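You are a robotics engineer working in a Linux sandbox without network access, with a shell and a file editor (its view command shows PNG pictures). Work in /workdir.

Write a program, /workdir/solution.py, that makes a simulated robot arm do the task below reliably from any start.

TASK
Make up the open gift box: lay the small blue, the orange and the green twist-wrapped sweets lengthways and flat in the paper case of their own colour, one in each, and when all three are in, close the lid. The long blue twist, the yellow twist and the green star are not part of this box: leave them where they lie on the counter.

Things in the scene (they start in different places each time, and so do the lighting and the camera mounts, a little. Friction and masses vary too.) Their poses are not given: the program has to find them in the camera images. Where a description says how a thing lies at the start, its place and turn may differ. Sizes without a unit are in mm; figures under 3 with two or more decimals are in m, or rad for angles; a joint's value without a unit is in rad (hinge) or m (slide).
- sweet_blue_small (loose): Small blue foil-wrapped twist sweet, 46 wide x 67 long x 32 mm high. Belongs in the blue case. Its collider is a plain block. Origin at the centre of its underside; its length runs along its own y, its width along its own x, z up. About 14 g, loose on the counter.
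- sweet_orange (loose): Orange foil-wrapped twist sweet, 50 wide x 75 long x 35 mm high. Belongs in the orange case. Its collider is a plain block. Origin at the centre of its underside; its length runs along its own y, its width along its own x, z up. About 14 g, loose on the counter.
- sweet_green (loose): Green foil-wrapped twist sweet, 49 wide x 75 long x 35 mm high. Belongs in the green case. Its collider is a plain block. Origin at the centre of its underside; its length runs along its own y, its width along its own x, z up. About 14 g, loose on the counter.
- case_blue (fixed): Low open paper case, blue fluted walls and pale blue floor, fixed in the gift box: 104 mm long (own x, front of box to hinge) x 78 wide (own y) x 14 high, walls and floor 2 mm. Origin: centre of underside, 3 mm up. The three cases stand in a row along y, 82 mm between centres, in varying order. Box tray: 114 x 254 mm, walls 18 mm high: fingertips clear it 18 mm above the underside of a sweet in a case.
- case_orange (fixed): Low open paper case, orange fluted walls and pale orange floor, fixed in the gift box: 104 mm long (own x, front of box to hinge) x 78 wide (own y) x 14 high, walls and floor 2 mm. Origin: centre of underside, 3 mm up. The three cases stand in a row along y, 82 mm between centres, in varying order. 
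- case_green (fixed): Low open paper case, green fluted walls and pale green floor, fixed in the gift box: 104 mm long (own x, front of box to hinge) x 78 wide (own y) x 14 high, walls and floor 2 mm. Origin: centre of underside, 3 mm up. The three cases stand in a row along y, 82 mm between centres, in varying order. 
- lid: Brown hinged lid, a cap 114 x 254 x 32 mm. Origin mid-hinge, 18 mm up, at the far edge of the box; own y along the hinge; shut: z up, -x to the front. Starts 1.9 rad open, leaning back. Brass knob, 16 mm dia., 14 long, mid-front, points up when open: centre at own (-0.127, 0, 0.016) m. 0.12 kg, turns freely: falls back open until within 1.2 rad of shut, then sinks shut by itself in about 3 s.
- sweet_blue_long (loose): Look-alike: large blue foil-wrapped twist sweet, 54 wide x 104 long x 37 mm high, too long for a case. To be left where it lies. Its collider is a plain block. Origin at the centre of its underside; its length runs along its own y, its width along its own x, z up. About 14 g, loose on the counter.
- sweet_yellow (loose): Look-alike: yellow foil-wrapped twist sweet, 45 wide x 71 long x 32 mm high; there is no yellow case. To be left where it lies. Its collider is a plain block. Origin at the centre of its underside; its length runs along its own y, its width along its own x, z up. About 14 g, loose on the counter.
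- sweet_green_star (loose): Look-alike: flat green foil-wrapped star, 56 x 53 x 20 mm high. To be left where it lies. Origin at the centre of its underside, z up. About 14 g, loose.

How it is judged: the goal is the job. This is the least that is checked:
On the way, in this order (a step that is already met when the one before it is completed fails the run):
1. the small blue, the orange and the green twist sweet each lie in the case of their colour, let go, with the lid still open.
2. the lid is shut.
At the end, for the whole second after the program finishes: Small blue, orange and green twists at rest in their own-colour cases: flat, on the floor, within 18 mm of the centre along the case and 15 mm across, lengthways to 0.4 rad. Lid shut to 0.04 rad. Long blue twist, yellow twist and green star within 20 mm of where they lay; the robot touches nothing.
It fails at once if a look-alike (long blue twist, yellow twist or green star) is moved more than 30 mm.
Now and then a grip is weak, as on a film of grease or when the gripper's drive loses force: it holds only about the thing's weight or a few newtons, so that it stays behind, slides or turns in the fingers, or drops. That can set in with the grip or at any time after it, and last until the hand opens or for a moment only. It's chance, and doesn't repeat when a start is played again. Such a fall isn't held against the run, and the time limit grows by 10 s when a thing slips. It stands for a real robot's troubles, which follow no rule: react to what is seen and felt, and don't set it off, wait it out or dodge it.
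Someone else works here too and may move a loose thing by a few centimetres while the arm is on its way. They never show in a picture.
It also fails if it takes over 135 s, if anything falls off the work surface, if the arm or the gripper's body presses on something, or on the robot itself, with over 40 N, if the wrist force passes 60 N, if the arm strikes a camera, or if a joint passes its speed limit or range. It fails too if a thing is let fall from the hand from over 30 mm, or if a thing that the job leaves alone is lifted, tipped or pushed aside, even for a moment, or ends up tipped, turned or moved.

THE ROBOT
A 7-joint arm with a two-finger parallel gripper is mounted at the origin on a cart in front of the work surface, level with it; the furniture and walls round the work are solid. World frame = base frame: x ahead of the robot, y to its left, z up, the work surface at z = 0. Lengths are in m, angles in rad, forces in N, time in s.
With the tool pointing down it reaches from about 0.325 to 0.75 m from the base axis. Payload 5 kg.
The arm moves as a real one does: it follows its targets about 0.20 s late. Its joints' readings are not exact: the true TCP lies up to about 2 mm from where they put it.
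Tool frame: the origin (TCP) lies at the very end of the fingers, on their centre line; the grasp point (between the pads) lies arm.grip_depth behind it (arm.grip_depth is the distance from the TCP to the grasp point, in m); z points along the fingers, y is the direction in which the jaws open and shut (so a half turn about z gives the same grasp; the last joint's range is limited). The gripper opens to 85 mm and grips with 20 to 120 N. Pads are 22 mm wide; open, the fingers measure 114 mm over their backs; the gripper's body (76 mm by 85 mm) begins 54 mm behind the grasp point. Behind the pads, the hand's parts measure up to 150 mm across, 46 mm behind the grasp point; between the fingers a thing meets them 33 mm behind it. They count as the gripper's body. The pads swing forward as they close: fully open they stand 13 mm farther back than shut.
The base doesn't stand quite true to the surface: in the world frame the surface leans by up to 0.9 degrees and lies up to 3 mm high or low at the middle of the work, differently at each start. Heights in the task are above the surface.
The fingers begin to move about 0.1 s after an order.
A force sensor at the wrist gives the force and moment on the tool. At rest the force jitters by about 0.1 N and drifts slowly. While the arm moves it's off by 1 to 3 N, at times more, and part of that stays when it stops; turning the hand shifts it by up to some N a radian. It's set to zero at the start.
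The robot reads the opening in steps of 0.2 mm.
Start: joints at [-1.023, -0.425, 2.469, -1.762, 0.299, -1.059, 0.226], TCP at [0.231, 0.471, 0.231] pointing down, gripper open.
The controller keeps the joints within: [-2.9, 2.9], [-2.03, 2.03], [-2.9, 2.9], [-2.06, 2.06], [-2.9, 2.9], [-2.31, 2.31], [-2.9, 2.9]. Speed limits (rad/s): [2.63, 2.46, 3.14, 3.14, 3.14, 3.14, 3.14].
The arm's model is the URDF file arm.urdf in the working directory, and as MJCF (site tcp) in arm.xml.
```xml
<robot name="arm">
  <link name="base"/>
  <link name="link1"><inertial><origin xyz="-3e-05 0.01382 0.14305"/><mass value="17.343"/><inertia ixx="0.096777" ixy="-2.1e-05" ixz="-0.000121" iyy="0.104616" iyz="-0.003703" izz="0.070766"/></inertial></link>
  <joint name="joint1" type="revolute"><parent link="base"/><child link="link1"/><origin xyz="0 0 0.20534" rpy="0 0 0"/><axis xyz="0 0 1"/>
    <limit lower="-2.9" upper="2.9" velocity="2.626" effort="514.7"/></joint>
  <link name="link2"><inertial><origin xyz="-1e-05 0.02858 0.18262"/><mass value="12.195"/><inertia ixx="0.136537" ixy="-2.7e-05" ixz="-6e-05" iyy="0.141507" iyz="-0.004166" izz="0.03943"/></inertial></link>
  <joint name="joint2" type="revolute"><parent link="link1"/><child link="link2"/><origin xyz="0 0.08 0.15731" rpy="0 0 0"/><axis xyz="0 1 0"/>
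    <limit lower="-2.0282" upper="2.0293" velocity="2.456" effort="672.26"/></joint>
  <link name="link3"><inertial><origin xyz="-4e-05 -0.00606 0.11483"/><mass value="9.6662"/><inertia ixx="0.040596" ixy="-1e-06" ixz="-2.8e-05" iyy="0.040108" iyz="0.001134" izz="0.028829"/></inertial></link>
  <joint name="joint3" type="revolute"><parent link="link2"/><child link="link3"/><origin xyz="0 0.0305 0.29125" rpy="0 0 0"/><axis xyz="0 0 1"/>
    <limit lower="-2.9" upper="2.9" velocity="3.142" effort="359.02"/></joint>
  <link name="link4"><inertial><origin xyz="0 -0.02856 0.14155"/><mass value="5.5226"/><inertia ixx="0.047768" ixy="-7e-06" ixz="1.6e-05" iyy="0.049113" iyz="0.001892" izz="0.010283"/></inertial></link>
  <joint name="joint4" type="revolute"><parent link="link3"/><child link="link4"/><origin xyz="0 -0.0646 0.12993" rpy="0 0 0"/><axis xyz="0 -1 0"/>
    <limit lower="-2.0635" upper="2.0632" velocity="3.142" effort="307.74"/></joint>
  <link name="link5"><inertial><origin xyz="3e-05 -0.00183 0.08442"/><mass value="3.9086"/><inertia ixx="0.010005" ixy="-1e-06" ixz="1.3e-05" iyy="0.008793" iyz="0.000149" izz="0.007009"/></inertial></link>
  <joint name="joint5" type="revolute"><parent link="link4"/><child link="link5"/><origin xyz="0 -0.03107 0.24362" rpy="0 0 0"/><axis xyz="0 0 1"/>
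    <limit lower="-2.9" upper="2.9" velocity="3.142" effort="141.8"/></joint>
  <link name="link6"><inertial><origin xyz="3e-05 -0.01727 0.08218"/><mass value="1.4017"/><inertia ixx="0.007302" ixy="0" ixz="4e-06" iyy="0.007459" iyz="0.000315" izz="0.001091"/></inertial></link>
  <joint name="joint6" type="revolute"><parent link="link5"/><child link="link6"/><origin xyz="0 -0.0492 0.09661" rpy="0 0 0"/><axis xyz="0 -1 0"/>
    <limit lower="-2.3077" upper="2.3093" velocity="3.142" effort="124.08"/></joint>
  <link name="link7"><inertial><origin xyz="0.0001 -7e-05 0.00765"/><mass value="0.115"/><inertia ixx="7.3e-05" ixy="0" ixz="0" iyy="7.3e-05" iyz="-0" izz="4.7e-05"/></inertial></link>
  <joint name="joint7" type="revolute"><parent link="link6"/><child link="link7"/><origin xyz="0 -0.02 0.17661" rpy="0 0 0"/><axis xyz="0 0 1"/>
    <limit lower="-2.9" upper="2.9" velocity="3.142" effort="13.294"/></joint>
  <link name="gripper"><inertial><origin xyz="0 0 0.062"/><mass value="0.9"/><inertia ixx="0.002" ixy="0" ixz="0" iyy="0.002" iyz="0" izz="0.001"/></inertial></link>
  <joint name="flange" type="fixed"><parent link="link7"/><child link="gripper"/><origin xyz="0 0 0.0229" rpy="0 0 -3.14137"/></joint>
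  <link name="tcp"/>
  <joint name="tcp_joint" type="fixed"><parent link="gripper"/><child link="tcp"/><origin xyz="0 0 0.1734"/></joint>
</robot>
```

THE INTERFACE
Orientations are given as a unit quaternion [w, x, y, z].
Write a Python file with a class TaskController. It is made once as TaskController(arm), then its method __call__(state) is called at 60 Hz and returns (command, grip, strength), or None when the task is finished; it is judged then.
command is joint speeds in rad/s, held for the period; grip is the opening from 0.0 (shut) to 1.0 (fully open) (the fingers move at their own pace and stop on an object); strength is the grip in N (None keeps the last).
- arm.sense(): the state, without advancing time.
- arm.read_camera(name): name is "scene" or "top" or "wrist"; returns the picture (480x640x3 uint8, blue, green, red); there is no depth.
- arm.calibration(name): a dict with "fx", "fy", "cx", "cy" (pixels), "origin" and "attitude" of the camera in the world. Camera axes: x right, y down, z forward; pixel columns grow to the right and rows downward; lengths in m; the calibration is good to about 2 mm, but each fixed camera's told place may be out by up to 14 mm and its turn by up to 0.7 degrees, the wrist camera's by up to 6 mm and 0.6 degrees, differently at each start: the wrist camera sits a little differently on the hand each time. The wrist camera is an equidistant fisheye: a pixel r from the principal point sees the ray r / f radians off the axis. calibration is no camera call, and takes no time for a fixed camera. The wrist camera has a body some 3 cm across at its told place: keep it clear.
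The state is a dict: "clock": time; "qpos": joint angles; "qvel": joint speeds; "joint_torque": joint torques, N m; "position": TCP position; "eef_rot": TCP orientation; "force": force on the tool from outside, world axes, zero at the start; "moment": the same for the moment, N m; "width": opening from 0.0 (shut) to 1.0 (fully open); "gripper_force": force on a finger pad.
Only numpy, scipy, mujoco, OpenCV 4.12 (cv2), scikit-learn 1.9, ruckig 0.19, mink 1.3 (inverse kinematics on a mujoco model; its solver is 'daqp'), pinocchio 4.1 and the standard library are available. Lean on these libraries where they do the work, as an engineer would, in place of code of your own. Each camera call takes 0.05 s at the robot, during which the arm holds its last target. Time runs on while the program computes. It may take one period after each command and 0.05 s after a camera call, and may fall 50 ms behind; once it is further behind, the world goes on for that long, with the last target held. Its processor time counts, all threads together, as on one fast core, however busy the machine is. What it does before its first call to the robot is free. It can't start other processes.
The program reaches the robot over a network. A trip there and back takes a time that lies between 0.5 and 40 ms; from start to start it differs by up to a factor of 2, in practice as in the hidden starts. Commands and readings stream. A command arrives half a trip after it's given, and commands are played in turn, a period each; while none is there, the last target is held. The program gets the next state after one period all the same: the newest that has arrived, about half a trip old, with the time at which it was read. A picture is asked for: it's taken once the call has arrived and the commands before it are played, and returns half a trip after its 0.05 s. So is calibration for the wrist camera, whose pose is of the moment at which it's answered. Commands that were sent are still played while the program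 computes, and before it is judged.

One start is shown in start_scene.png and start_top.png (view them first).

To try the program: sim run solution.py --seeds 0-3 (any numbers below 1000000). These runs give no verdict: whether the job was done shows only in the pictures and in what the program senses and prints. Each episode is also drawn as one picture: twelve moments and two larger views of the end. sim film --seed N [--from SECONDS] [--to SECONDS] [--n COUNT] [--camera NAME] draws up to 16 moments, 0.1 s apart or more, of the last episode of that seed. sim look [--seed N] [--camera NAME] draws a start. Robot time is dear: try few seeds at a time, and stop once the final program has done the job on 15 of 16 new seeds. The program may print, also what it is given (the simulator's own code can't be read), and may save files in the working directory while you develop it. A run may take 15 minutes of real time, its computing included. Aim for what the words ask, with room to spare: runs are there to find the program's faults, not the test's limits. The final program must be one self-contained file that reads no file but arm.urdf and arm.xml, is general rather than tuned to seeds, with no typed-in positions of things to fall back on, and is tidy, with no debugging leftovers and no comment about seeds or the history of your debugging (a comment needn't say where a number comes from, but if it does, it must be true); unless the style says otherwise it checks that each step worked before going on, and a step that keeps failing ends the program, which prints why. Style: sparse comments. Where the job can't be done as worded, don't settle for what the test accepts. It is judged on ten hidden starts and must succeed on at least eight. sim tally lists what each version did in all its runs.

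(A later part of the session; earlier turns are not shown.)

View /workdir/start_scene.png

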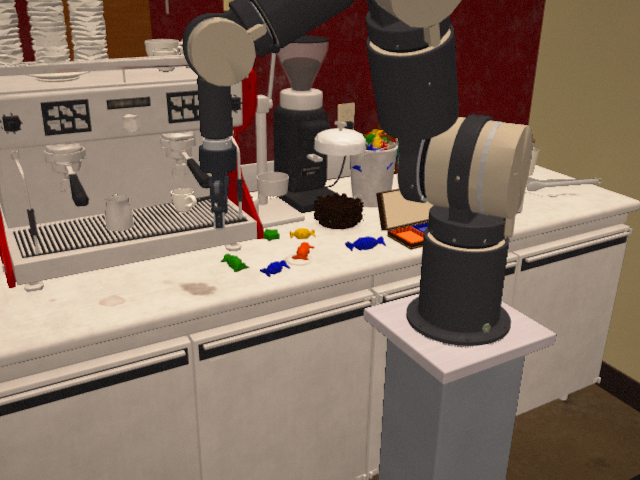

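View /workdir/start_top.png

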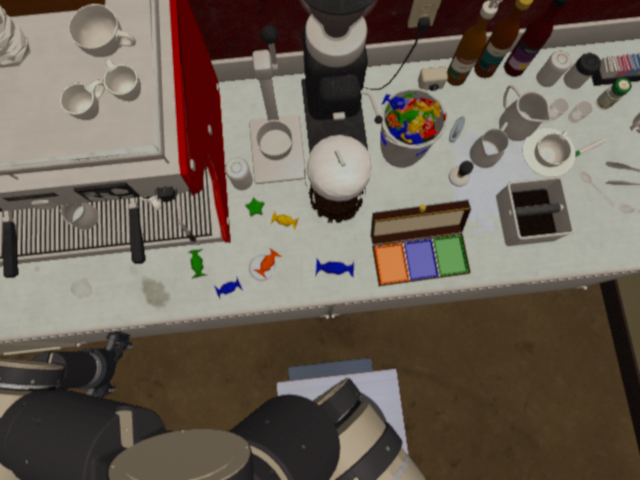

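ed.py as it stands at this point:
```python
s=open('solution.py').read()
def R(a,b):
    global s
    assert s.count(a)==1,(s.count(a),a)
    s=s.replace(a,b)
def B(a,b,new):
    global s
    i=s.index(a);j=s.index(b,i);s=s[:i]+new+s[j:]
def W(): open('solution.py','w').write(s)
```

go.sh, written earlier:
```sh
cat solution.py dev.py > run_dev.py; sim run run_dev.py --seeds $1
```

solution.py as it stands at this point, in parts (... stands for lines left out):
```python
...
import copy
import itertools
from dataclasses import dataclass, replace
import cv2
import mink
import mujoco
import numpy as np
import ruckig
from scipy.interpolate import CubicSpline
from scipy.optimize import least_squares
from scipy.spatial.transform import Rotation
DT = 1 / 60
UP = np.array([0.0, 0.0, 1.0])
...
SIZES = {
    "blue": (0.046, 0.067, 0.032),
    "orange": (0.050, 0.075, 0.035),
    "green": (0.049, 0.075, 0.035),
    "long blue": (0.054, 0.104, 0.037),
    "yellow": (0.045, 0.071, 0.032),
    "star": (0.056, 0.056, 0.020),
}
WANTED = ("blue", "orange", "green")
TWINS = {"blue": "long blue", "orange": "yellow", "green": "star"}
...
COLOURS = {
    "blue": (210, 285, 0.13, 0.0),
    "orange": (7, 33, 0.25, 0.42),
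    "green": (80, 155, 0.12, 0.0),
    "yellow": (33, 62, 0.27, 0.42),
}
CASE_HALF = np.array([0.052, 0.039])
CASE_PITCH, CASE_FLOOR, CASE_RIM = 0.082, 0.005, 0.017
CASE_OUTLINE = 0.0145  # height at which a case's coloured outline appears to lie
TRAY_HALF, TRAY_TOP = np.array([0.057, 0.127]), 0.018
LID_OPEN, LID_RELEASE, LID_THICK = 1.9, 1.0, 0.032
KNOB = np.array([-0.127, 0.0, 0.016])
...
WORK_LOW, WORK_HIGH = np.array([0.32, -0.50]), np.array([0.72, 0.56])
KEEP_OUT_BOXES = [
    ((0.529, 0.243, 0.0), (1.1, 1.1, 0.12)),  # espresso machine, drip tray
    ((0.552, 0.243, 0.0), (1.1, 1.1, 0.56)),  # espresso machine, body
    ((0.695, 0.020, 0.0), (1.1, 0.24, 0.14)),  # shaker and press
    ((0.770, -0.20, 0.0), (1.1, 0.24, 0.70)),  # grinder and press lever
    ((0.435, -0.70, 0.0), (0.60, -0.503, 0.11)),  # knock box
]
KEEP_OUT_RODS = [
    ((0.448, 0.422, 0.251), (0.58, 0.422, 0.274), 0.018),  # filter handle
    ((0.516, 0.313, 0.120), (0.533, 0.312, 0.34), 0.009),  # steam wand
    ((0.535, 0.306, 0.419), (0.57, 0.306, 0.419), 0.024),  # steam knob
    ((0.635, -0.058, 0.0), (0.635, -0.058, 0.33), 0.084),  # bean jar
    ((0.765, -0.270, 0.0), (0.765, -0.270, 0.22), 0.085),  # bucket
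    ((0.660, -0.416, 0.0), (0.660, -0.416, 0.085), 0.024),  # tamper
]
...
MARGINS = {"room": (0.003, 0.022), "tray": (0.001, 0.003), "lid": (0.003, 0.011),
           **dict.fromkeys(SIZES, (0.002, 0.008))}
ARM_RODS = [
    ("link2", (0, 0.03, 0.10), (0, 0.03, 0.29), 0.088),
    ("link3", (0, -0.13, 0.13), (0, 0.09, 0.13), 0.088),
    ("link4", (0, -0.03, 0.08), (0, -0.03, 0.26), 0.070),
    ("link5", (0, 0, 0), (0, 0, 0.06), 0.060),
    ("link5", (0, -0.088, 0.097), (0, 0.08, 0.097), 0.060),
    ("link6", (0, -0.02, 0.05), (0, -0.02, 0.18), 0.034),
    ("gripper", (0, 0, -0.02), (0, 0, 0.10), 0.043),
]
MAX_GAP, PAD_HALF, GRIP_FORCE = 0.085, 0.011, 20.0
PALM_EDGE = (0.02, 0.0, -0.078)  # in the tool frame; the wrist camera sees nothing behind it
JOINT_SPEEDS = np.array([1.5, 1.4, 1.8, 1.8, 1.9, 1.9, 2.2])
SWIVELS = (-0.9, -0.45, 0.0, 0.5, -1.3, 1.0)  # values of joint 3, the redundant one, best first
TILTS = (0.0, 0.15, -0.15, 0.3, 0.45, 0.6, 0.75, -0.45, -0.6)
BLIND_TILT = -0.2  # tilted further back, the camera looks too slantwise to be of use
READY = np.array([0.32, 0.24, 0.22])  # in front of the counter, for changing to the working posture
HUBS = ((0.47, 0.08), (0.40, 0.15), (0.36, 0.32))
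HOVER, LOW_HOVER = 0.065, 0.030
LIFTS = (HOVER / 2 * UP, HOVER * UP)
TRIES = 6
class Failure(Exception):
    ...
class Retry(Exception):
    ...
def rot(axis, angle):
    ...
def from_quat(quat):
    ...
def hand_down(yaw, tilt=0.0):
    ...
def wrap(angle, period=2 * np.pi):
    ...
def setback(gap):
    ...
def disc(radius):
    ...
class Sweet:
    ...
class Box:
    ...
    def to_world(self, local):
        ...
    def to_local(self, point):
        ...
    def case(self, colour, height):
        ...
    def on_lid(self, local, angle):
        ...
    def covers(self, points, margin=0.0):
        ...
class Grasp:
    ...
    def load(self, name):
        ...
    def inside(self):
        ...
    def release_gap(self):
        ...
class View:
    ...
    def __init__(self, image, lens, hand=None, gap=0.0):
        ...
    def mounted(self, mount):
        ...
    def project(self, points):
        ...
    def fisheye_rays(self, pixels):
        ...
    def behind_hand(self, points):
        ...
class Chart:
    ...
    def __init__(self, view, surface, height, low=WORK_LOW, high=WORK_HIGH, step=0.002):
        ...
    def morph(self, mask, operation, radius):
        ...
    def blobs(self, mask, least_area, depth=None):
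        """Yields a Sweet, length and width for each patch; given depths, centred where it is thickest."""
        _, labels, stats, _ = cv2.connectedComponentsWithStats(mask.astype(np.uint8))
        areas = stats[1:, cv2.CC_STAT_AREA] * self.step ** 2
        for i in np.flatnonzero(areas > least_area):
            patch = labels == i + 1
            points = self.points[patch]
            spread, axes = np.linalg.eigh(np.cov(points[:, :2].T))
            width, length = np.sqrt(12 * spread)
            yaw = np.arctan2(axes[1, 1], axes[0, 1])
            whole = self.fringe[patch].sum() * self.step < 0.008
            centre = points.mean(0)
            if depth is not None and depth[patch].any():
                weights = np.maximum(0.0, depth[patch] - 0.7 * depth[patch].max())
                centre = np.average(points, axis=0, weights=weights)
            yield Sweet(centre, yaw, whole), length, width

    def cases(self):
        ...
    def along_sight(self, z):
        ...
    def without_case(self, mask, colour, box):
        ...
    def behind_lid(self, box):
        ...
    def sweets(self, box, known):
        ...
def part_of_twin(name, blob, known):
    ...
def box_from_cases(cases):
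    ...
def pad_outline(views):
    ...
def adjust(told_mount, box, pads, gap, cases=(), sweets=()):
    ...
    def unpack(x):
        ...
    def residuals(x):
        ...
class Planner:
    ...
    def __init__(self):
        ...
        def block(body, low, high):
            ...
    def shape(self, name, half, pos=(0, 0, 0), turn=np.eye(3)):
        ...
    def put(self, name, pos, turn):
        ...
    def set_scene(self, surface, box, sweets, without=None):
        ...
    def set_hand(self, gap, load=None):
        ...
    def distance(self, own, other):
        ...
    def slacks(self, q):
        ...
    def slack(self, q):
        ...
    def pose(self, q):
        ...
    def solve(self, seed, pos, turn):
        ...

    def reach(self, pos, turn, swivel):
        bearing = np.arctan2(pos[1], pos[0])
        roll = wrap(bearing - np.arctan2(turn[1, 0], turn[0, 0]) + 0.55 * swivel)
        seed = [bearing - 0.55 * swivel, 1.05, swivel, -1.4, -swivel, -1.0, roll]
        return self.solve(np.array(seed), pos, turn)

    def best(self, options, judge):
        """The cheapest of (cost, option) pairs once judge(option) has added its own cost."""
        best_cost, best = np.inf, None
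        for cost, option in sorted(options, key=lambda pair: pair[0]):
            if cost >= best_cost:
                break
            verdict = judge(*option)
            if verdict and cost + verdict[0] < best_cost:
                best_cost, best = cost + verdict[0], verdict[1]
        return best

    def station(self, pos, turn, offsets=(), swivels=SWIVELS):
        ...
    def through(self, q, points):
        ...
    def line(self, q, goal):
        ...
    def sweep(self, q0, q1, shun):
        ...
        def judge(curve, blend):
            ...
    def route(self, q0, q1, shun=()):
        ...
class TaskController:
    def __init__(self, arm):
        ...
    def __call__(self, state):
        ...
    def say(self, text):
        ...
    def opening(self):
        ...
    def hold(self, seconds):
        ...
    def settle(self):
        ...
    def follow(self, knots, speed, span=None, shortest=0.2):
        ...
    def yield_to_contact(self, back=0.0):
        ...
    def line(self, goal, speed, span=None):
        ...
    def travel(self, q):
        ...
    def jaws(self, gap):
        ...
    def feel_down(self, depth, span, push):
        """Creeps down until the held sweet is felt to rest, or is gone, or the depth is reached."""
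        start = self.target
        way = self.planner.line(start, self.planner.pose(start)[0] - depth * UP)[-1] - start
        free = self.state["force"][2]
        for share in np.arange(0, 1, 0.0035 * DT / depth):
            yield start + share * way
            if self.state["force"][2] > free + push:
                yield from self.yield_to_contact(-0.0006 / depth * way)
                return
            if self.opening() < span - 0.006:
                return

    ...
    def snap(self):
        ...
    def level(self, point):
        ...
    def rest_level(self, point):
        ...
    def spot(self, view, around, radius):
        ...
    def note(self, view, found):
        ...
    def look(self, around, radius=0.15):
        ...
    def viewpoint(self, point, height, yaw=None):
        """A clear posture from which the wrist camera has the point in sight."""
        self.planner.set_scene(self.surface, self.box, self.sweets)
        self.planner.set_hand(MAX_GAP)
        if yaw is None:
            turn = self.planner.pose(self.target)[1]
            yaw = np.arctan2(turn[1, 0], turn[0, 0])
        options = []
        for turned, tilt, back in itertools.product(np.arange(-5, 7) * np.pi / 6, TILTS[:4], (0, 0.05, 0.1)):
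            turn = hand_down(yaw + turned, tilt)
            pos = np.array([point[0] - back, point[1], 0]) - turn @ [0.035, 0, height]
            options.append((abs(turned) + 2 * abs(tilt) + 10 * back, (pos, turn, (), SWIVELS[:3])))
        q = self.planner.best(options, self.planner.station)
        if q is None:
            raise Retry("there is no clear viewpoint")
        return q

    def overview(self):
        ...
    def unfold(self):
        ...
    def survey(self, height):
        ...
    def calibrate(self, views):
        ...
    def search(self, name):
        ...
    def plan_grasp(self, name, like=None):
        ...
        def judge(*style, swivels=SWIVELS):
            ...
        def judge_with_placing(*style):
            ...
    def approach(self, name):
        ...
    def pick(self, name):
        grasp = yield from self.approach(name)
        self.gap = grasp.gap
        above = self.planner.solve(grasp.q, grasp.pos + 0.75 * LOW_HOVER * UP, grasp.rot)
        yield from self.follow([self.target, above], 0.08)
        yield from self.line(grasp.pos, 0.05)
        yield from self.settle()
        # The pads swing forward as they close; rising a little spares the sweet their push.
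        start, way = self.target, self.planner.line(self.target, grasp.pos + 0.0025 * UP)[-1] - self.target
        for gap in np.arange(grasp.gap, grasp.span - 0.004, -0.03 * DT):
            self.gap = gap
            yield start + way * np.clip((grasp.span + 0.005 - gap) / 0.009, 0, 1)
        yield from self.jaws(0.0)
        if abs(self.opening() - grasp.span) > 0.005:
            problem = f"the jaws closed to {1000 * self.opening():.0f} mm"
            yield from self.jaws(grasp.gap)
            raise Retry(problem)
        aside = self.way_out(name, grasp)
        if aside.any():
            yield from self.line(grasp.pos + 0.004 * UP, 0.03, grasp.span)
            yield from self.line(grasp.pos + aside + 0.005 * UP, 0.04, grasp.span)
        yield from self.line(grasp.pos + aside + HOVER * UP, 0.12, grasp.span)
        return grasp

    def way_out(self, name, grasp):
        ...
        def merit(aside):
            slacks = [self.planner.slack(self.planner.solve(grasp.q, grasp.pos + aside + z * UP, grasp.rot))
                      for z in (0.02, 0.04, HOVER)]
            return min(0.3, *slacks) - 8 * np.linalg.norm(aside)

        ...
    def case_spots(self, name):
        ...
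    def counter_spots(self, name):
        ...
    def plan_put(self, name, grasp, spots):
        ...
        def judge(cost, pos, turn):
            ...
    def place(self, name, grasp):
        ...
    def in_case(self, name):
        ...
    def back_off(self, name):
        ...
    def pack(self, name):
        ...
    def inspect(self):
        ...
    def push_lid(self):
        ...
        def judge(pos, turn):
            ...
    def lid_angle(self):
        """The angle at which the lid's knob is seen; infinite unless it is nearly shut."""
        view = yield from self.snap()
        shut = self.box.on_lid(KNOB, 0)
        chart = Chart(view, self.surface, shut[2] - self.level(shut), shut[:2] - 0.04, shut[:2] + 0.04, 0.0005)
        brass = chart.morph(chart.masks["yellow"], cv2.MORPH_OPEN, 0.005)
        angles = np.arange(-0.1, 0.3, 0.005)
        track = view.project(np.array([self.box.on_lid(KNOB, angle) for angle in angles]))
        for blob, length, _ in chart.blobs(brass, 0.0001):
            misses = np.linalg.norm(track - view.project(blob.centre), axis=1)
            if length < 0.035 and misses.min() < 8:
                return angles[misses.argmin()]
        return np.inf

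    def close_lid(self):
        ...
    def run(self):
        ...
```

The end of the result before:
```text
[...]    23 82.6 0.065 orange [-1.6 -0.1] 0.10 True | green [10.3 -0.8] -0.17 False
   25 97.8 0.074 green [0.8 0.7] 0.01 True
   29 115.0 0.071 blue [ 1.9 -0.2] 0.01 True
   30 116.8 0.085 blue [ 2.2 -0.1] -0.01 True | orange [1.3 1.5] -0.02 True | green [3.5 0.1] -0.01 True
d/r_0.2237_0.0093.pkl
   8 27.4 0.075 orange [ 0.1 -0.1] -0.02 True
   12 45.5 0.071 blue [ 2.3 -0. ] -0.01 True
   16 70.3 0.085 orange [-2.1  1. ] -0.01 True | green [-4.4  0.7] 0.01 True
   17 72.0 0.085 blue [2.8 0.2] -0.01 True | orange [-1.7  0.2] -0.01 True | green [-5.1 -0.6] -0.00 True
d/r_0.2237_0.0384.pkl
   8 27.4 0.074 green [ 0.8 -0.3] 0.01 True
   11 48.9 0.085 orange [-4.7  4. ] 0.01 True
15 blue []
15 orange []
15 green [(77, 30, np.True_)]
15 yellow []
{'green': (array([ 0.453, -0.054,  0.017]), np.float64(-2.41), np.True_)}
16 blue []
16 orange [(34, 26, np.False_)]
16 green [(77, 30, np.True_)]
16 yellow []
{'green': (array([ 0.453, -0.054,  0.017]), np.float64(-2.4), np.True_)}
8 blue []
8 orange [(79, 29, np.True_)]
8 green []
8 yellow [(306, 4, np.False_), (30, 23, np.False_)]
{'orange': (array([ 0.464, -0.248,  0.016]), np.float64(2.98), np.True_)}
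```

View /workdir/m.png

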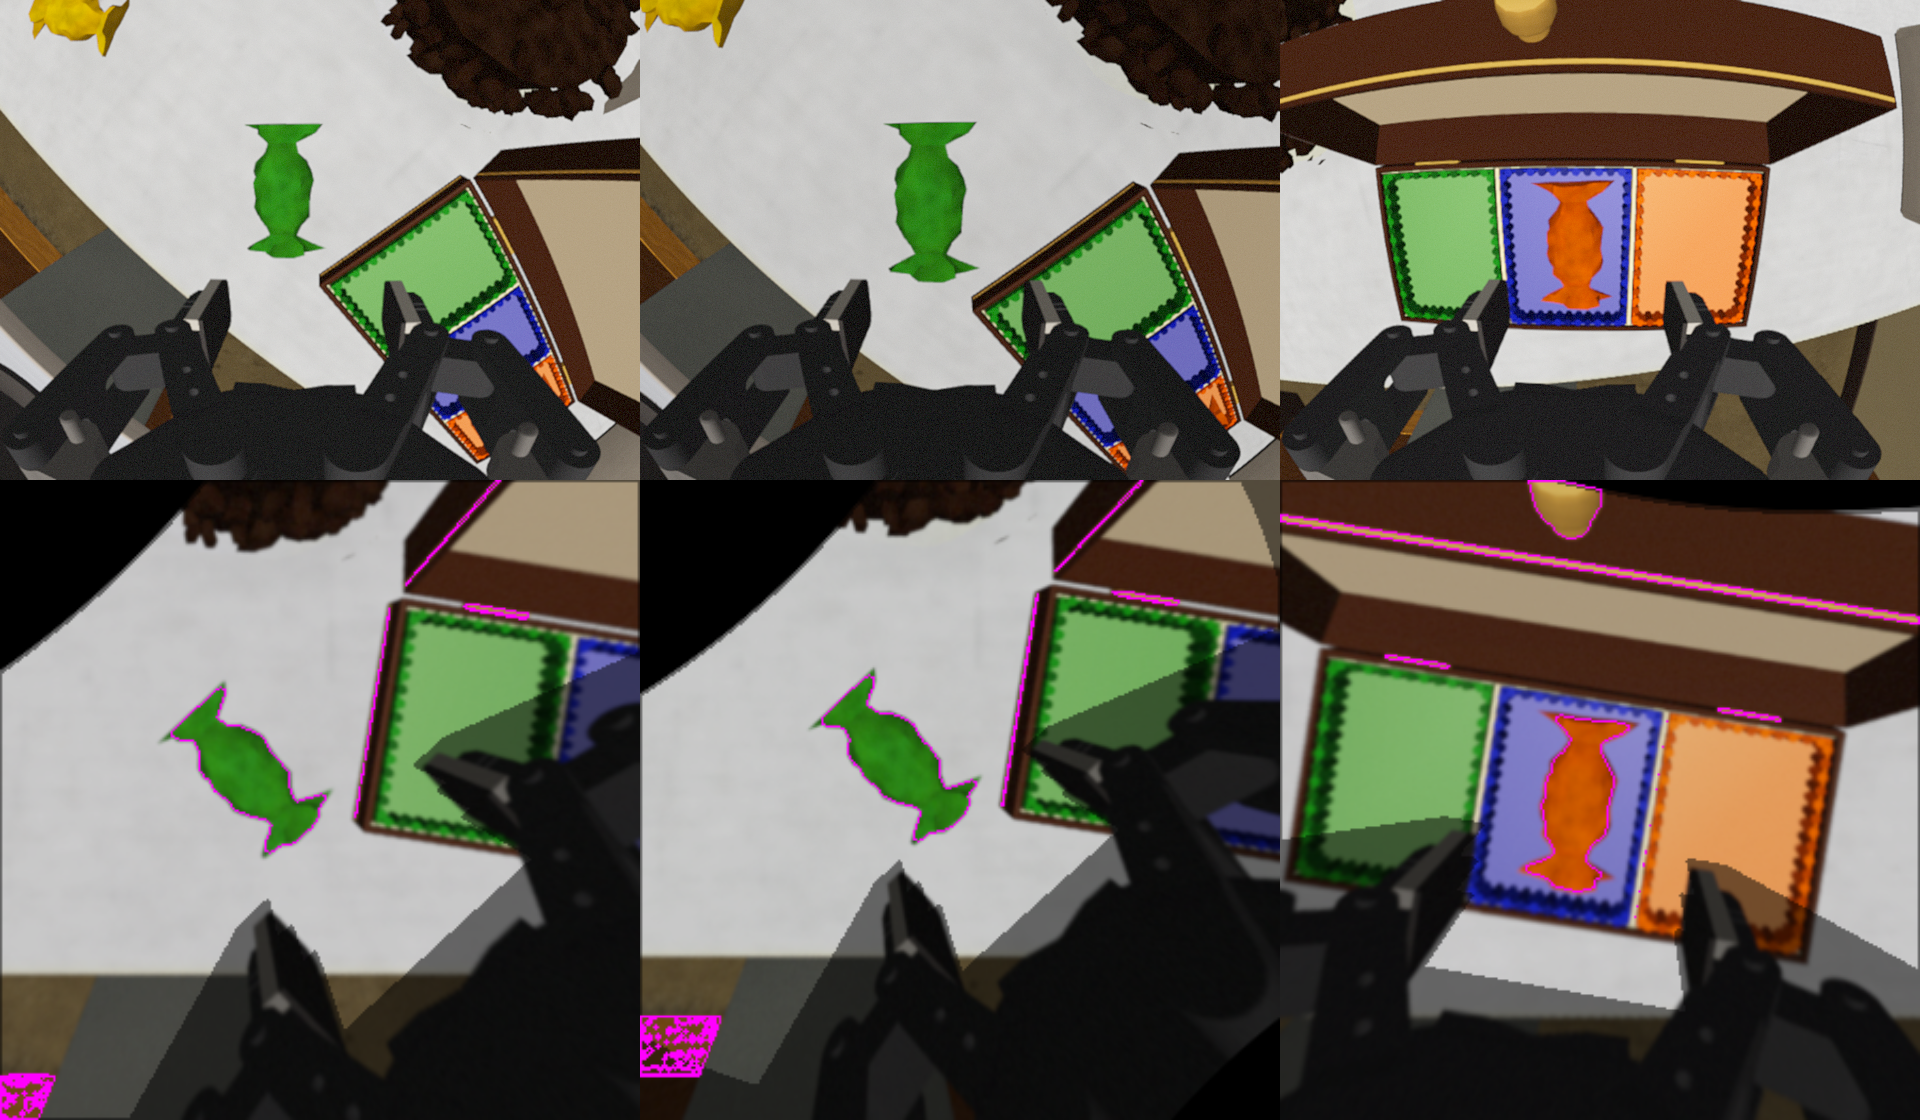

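```bash
cd /workdir && mkdir -p old && mv d/r_* old/; sh go.sh 147; cat solution.py dev.py inj.py > run_inj.py; sim run run_inj.py --seeds 1003
```

```bash
cd /workdir && OMP_NUM_THREADS=1 OPENBLAS_NUM_THREADS=1 python t2.py | grep -E "FAIL|PARK"; cat t2.py
```

```text
seed 147: ran (75.23 s, 2.89 s of it while the program computed)
  peaks (forces smoothed over 0.04 s; joint_speed as a share of its limit): {'wrist_N': 11.33, 'joint_speed': 0.69}; upsets: ['sweet_blue_small was moved 27 mm at 2.2 s']
  printed:
      10.3 s  surface [0.0002 0.0022 0.0005] mount [ 0.0749  0.0024 -0.1466] box [ 0.495  -0.2273  0.0012] 0.040 ['star', 'long blue', 'blue', 'orange', 'green', 'yellow']
    LOG d/r_0.2237_0.0384.pkl
      18.7 s  picked green [0.5228 0.1042 0.0189] 1.19 (0, 0.15, 0, 0.016, 0.017) w 0.0479
       held {'green': array([2.2, 0.4, 0.3])}
      23.9 s  feel planned 9 got 4.0 peak 6.1 grip 29
       green off [ 0.3 -0.3] yaw -0.02
      25.9 s  the green sweet is in its case
      33.9 s  picked orange [0.6103 0.2054 0.0192] 0.06 (1, -0.45, 0, 0.016, 0.017) w 0.0740
       held {'orange': array([-1.2, -0.4,  0.6])}
      42.3 s  feel planned 9 got 9.1 peak 13.2 grip 25
       orange off [-4.7  3.6] yaw -0.05
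      43.8 s  the orange sweet is in its case
      52.5 s  picked blue [0.4638 0.289  0.0174] 0.86 (3, 0.3, -0.012, 0.016, 0.017) w 0.0655
       held {'blue': array([-1.1, -0.7, -0.3])}
      59.1 s  feel planned 9 got 6.5 peak 4.8 grip 31
       blue off [-5.3 -0.3] yaw -0.01
      61.1 s  the blue sweet is in its case
       blue off [-5.3 -0.5] yaw -0.01
       orange off [-4.8  0.1] yaw 0.00
       green off [ 0.4 -0.7] yaw -0.01
       lid -0.020
      73.5 s  done: three sweets packed and the lid shut
seed 147 drawn, picture: /workdir/pics/film_34_147.png
1 run
seed 1003: ran (107.27 s, 3.13 s of it while the program computed)
  peaks (forces smoothed over 0.04 s; joint_speed as a share of its limit): {'wrist_N': 17.99, 'joint_speed': 0.68}; upsets: ['sweet_blue_small was moved 34 mm at 3.3 s']
  printed:
      10.6 s  surface [ 0.0068 -0.0087  0.0132] mount [ 0.0778  0.0027 -0.1419] box [ 0.4599 -0.3043 -0.0012] 0.088 ['star', 'long blue', 'green', 'blue', 'orange', 'yellow']
    LOG d/r_0.2155_0.0266.pkl
      18.4 s  picked blue [0.5221 0.1198 0.0198] -1.00 (2, 0.0, 0, 0.011, 0.017) w 0.0459
       INJECT box 19.8 [ 0.4041 -0.1945  0.0829]
      20.5 s  blue sweet: the sweet slipped out
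       blue off [-4.  87.4] yaw 0.25
      29.9 s  picked blue [ 0.4423 -0.2193  0.0211] 0.34 (2, 0.0, 0, 0.016, 0.017) w 0.0457
       held {'blue': array([ 4.1, -0.7,  0. ])}
      39.2 s  feel planned 22 got 20.9 peak 18.6 grip 22
       blue off [3.5 0.8] yaw 0.02
      41.1 s  the blue sweet is in its case
      48.5 s  picked orange [0.4432 0.1262 0.0221] 1.31 (0, 0.0, 0, 0.016, 0.017) w 0.0490
       INJECT mid 49.1 [0.4451 0.0354 0.0823]
      49.9 s  orange sweet: the sweet slipped out
      59.5 s  picked orange [ 0.4813 -0.0627  0.0193] 0.30 (0, 0.0, 0, 0.016, 0.017) w 0.0490
       held {'blue': array([ 23.6, -54.2,   0.6]), 'orange': array([ 4.1,  0.2, -0. ])}
      65.6 s  feel planned 9 got 8.9 peak 1.8 grip 12
       orange off [1.6 0.1] yaw -0.02
      67.5 s  the orange sweet is in its case
       INJECT lift 74.7 [0.4686 0.2846 0.031 ]
      75.2 s  green sweet: the sweet slipped out
      83.5 s  picked green [0.4677 0.2874 0.024 ] 0.52 (0, -0.15, 0, 0.016, 0.017) w 0.0481
       held {'blue': array([30.7, 54.1, -5.7]), 'green': array([ 7.4, -0.1, -1.2])}
      93.4 s  feel planned 22 got 17.2 peak 14.4 grip 22
       green off [-0.7 -0.6] yaw 0.02
      94.9 s  the green sweet is in its case
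       blue off [3.3 0.8] yaw 0.02
       orange off [-1.6 -0.4] yaw 0.00
       green off [-5.5 -0.5] yaw -0.01
       lid 0.010
     105.6 s  done: three sweets packed and the lid shut
seed 1003 drawn, picture: /workdir/pics/film_35_1003.png
1 run
```

```text
118 0.4 FAIL grasp orange [0.598 0.209] -0.64 there is no room for the hand
# offline kinematic dry run of the planner on the registered start pictures
from solution import *
import pickle,time,sys
from multiprocessing import Pool
np.set_printoptions(precision=3,suppress=True,linewidth=170)
O=pickle.load(open('d/orthos.pkl','rb'))
class FV:
    hand=None;origin=np.array([.3,0,1.3])
    def __init__(s,o): s.image=o
    def project(s,p): return np.stack([(.6-p[...,1])/.002,(.8-p[...,0])/.002],-1)
    def behind_hand(s,p): return np.zeros(p.shape[:-1],bool)
def one(k):
    out=[]
    v=FV(O[k]);ch=Chart(v,np.zeros(3),.017);c=TaskController(None);P=c.planner
    try: c.box=box_from_cases(ch.cases())
    except Exception as e: return k,['nobox'],0
    c.note(v,ch.sweets(c.box,{}));P.model.geom('camera').pos=[.076,.005,-.141]
    c.target=np.array([-1.023, -0.425, 2.469, -1.762, 0.299, -1.059, 0.226]);t0=time.process_time()
    def go(q,gap): P.set_scene(c.surface,c.box,c.sweets);P.set_hand(gap);P.route(c.target,q);c.target=q
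    try:
        left = max([sweet.centre[1] for sweet in c.sweets.values()], default=0.0)
        stops = np.linspace([0.46, min(left - 0.05, 0.28), 0], c.box.to_world([-0.02, 0, 0]), 4)
        q=P.reach(READY,hand_down(.3),-.9);P.set_scene(c.surface,c.box,c.sweets);P.set_hand(.085);sl=min(map(P.slack,np.linspace(c.target,q,25)));c.target=q
        if sl<1: out.append(f'unfold {sl:.3f}')
        for point, yaw in zip([*stops, c.box.origin], (0.3, -0.3, 0.3, -0.3, -1.6)): go(c.viewpoint(point,.2,yaw),.085)
    except Retry as e: out.append(f'survey {e}')
    for n in sorted(WANTED,key=lambda n:c.sweets[n].centre[1]):
        s=c.sweets[n];st='grasp'
        try:
          for tr in range(3):
            s=c.sweets[n];st='grasp';g=c.plan_grasp(n)
            if abs(g.style[1])>.5 or g.span>.06: out.append(f'{n} {s.centre[:2]} {wrap(s.yaw,np.pi):.2f} {g.style}')
            st='go';go(P.solve(g.q,g.pos+HOVER*UP,g.rot),g.gap)
            st='place';P.set_scene(c.surface,c.box,c.sweets,n);pl=c.plan_put(n,g,c.case_spots(n));park=not pl
            if park: pl=c.plan_put(n,g,c.counter_spots(n));out.append('PARK '+n)
            if not pl: raise Retry('noput')
            p,R=P.pose(pl[1]);a=P.solve(pl[1],p+HOVER*UP,R);w,l,h=SIZES[n];lie=g.rot.T@rot('z',g.sweet.yaw);P.set_hand(g.span,([l/2,w/2,h/2],g.inside(),lie))
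            st='carry';legs=P.route(c.target,a,[x.centre for m,x in c.sweets.items() if m!=n]);c.target=a
            if not park: break
            c.sweets[n]=Sweet(p+R@g.inside(),np.arctan2(*(R@lie)[1::-1,0]))
          else: raise Retry('parks')
        except Retry as e: out.append(f'FAIL {st} {n} {s.centre[:2]} {wrap(s.yaw,np.pi):.2f} {e}')
        c.sweets[n]=Sweet(c.box.case(n,.022),c.box.yaw)
    try:
        c.state={'force':np.zeros(3),'qpos':c.target,'width':0}
        for q in c.push_lid(): c.target=q;c.state['qpos']=q
        go(c.viewpoint(c.box.on_lid(KNOB,0),.18),.085)
    except Retry as e: out.append(f'FAIL lid {e} {c.box}')
    return k,out,time.process_time()-t0
if __name__=='__main__':
    T=[]
    for k,o,t in Pool(4).map(one,list(O)):
        T.append(t)
        for x in o: print(k,f'{t:.1f}',x)
    print(np.median(T),max(T))
```

```bash
cd /workdir && python -m pyflakes solution.py 2>&1 | head -3; awk 'length>105{print FILENAME":"FNR": "length}' solution.py; python - <<'E'
import ast,re,collections
src=open('solution.py').read();t=ast.parse(src)
names=collections.Counter(re.findall(r'[A-Za-z_]\w*',src))
print([n.id for n in ast.walk(t) if isinstance(n,ast.Name) and isinstance(n.ctx,ast.Store) and names[n.id]<2],[n.name for n in ast.walk(t) if isinstance(n,ast.FunctionDef) and names[n.name]<2])
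for f in ast.walk(t):
    if isinstance(f,ast.FunctionDef):
        st={n.id for n in ast.walk(f) if isinstance(n,ast.Name) and isinstance(n.ctx,ast.Store)}|{a.arg for a in f.args.args};ld={n.id for n in ast.walk(f) if isinstance(n,ast.Name) and isinstance(n.ctx,ast.Load)}
        if st-ld-{'_'}: print(f.name,st-ld)
E
grep -n "#" solution.py; OMP_NUM_THREADS=1 OPENBLAS_NUM_THREADS=1 python t2.py | grep -E "nobox|survey|unfold"; sim film --help | head -20
```

```text
solution.py:241: 106
solution.py:775: 109
solution.py:925: 107
solution.py:946: 108
solution.py:1122: 111
[] ['__call__']
best {'self'}
18:# Width, length, height. The sweets that go into the box are named after their colour.
29:# Hue range in degrees; least chroma and brightness as shares of the counter's white.
38:CASE_OUTLINE = 0.0145  # height at which a case's coloured outline appears to lie
43:# The searched part of the counter, and keep-out volumes for the fixed furniture round it.
46:    ((0.529, 0.243, 0.0), (1.1, 1.1, 0.12)),  # espresso machine, drip tray
47:    ((0.552, 0.243, 0.0), (1.1, 1.1, 0.56)),  # espresso machine, body
48:    ((0.695, 0.020, 0.0), (1.1, 0.24, 0.14)),  # shaker and press
49:    ((0.770, -0.20, 0.0), (1.1, 0.24, 0.70)),  # grinder and press lever
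50:    ((0.435, -0.70, 0.0), (0.60, -0.503, 0.11)),  # knock box
53:    ((0.448, 0.422, 0.251), (0.58, 0.422, 0.274), 0.018),  # filter handle
54:    ((0.516, 0.313, 0.120), (0.533, 0.312, 0.34), 0.009),  # steam wand
55:    ((0.535, 0.306, 0.419), (0.57, 0.306, 0.419), 0.024),  # steam knob
56:    ((0.635, -0.058, 0.0), (0.635, -0.058, 0.33), 0.084),  # bean jar
57:    ((0.765, -0.270, 0.0), (0.765, -0.270, 0.22), 0.085),  # bucket
58:    ((0.660, -0.416, 0.0), (0.660, -0.416, 0.085), 0.024),  # tamper
60:# The least and the comfortable distance between the robot and each obstacle.
74:PALM_EDGE = (0.02, 0.0, -0.078)  # in the tool frame; the wrist camera sees nothing behind it
76:SWIVELS = (-0.9, -0.45, 0.0, 0.5, -1.3, 1.0)  # values of joint 3, the redundant one, best first
78:BLIND_TILT = -0.2  # tilted further back, the camera looks too slantwise to be of use
79:READY = np.array([0.32, 0.24, 0.22])  # in front of the counter, for changing to the working posture
260:            # In strong light the pale orange floor looks yellow.
291:        # The walls are as dark as the sweet, but too thin to be its body.
635:        self.surface = np.zeros(3)  # z at the origin and the slopes along x and y
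654:    # Motion. These generators yield one joint target per period.
730:    # Seeing.
840:    # Handling the sweets.
924:        # The pads swing forward as they close; rising a little spares the sweet their push.
1007:        # A sweet that has shifted in the fingers, or lay on a rim, hangs low and is pressed level.
1083:    # The lid.
usage: sim film [-h] [--seed SEED] [--from START] [--to STOP] [--n N]
                [--camera CAMERA]

options:
  -h, --help       show this help message and exit
  --seed SEED
  --from START
  --to STOP
  --n N
  --camera CAMERA
```

```bash
cd /workdir && python - <<'E'
from ed import *
R('"""Yields a Sweet, length and width for each patch; given depths, centred where it is thickest."""','"""Each patch as a Sweet, length and width; given depths, centred where it is thickest."""')
R('''        for turned, tilt, back in itertools.product(np.arange(-5, 7) * np.pi / 6, TILTS[:4], (0, 0.05, 0.1)):''','''        for turned, tilt, back in itertools.product(
                np.arange(-5, 7) * np.pi / 6, TILTS[:4], (0, 0.05, 0.1)):''')
R('''        start, way = self.target, self.planner.line(self.target, grasp.pos + 0.0025 * UP)[-1] - self.target
''','''        start = self.target
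        way = self.planner.line(start, grasp.pos + 0.0025 * UP)[-1] - start
''')
R('''            slacks = [self.planner.slack(self.planner.solve(grasp.q, grasp.pos + aside + z * UP, grasp.rot))
                      for z in (0.02, 0.04, HOVER)]
            return min(0.3, *slacks) - 8''','''            postures = [self.planner.solve(grasp.q, grasp.pos + aside + z * UP, grasp.rot)
                        for z in (0.02, 0.04, HOVER)]
            return min(0.3, *map(self.planner.slack, postures)) - 8''')
R('''shut[2] - self.level(shut), shut[:2] - 0.04, shut[:2] + 0.04, 0.0005)''','''shut[2] - self.level(shut),
                      shut[:2] - 0.04, shut[:2] + 0.04, 0.0005)''')
R('''    def best(self, options, judge):''','''    @staticmethod
    def best(options, judge):''')
W()
E
md5sum solution.py; sim run solution.py --seeds 2000-2003
```

```text
abd00119687ef9ebe3d766c5d6afb251  solution.py
seed 2000: ran (80.28 s, 2.44 s of it while the program computed)
  peaks (forces smoothed over 0.04 s; joint_speed as a share of its limit): {'wrist_N': 20.12, 'joint_speed': 0.68}; upsets: ['sweet_blue_small was moved 18 mm at 4.3 s']
  printed:
      33.1 s  the blue sweet is in its case
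      49.7 s  the green sweet is in its case
      66.7 s  the orange sweet is in its case
      78.6 s  done: three sweets packed and the lid shut
seed 2001: ran (75.63 s, 2.62 s of it while the program computed)
  peaks (forces smoothed over 0.04 s; joint_speed as a share of its limit): {'wrist_N': 20.37, 'joint_speed': 0.68}
  printed:
      26.9 s  the blue sweet is in its case
      44.1 s  the green sweet is in its case
      61.9 s  the orange sweet is in its case
      74.0 s  done: three sweets packed and the lid shut
seed 2002: ran (88.79 s, 3.08 s of it while the program computed)
  peaks (forces smoothed over 0.04 s; joint_speed as a share of its limit): {'wrist_N': 42.65, 'joint_speed': 0.69}
  printed:
      15.0 s  green sweet: it is not where it was seen
      33.5 s  the green sweet is in its case
      50.0 s  the blue sweet is in its case
      67.0 s  the orange sweet is in its case
      74.9 s  lid: the hand met something
      80.4 s  lid: the hand met something
      85.8 s  lid: the hand met something
      87.2 s  giving up: the lid was not shut in 3 tries
seed 2003: ran (73.52 s, 2.31 s of it while the program computed)
  peaks (forces smoothed over 0.04 s; joint_speed as a share of its limit): {'wrist_N': 21.19, 'joint_speed': 0.68}
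  printed:
      27.0 s  the green sweet is in its case
      43.3 s  the orange sweet is in its case
      61.2 s  the blue sweet is in its case
      71.8 s  done: three sweets packed and the lid shut
seed 2000 drawn, picture: /workdir/pics/film_39_2000.png
seed 2001 drawn, picture: /workdir/pics/film_39_2001.png
seed 2002 drawn, picture: /workdir/pics/film_39_2002.png
seed 2003 drawn, picture: /workdir/pics/film_39_2003.png
4 run
```

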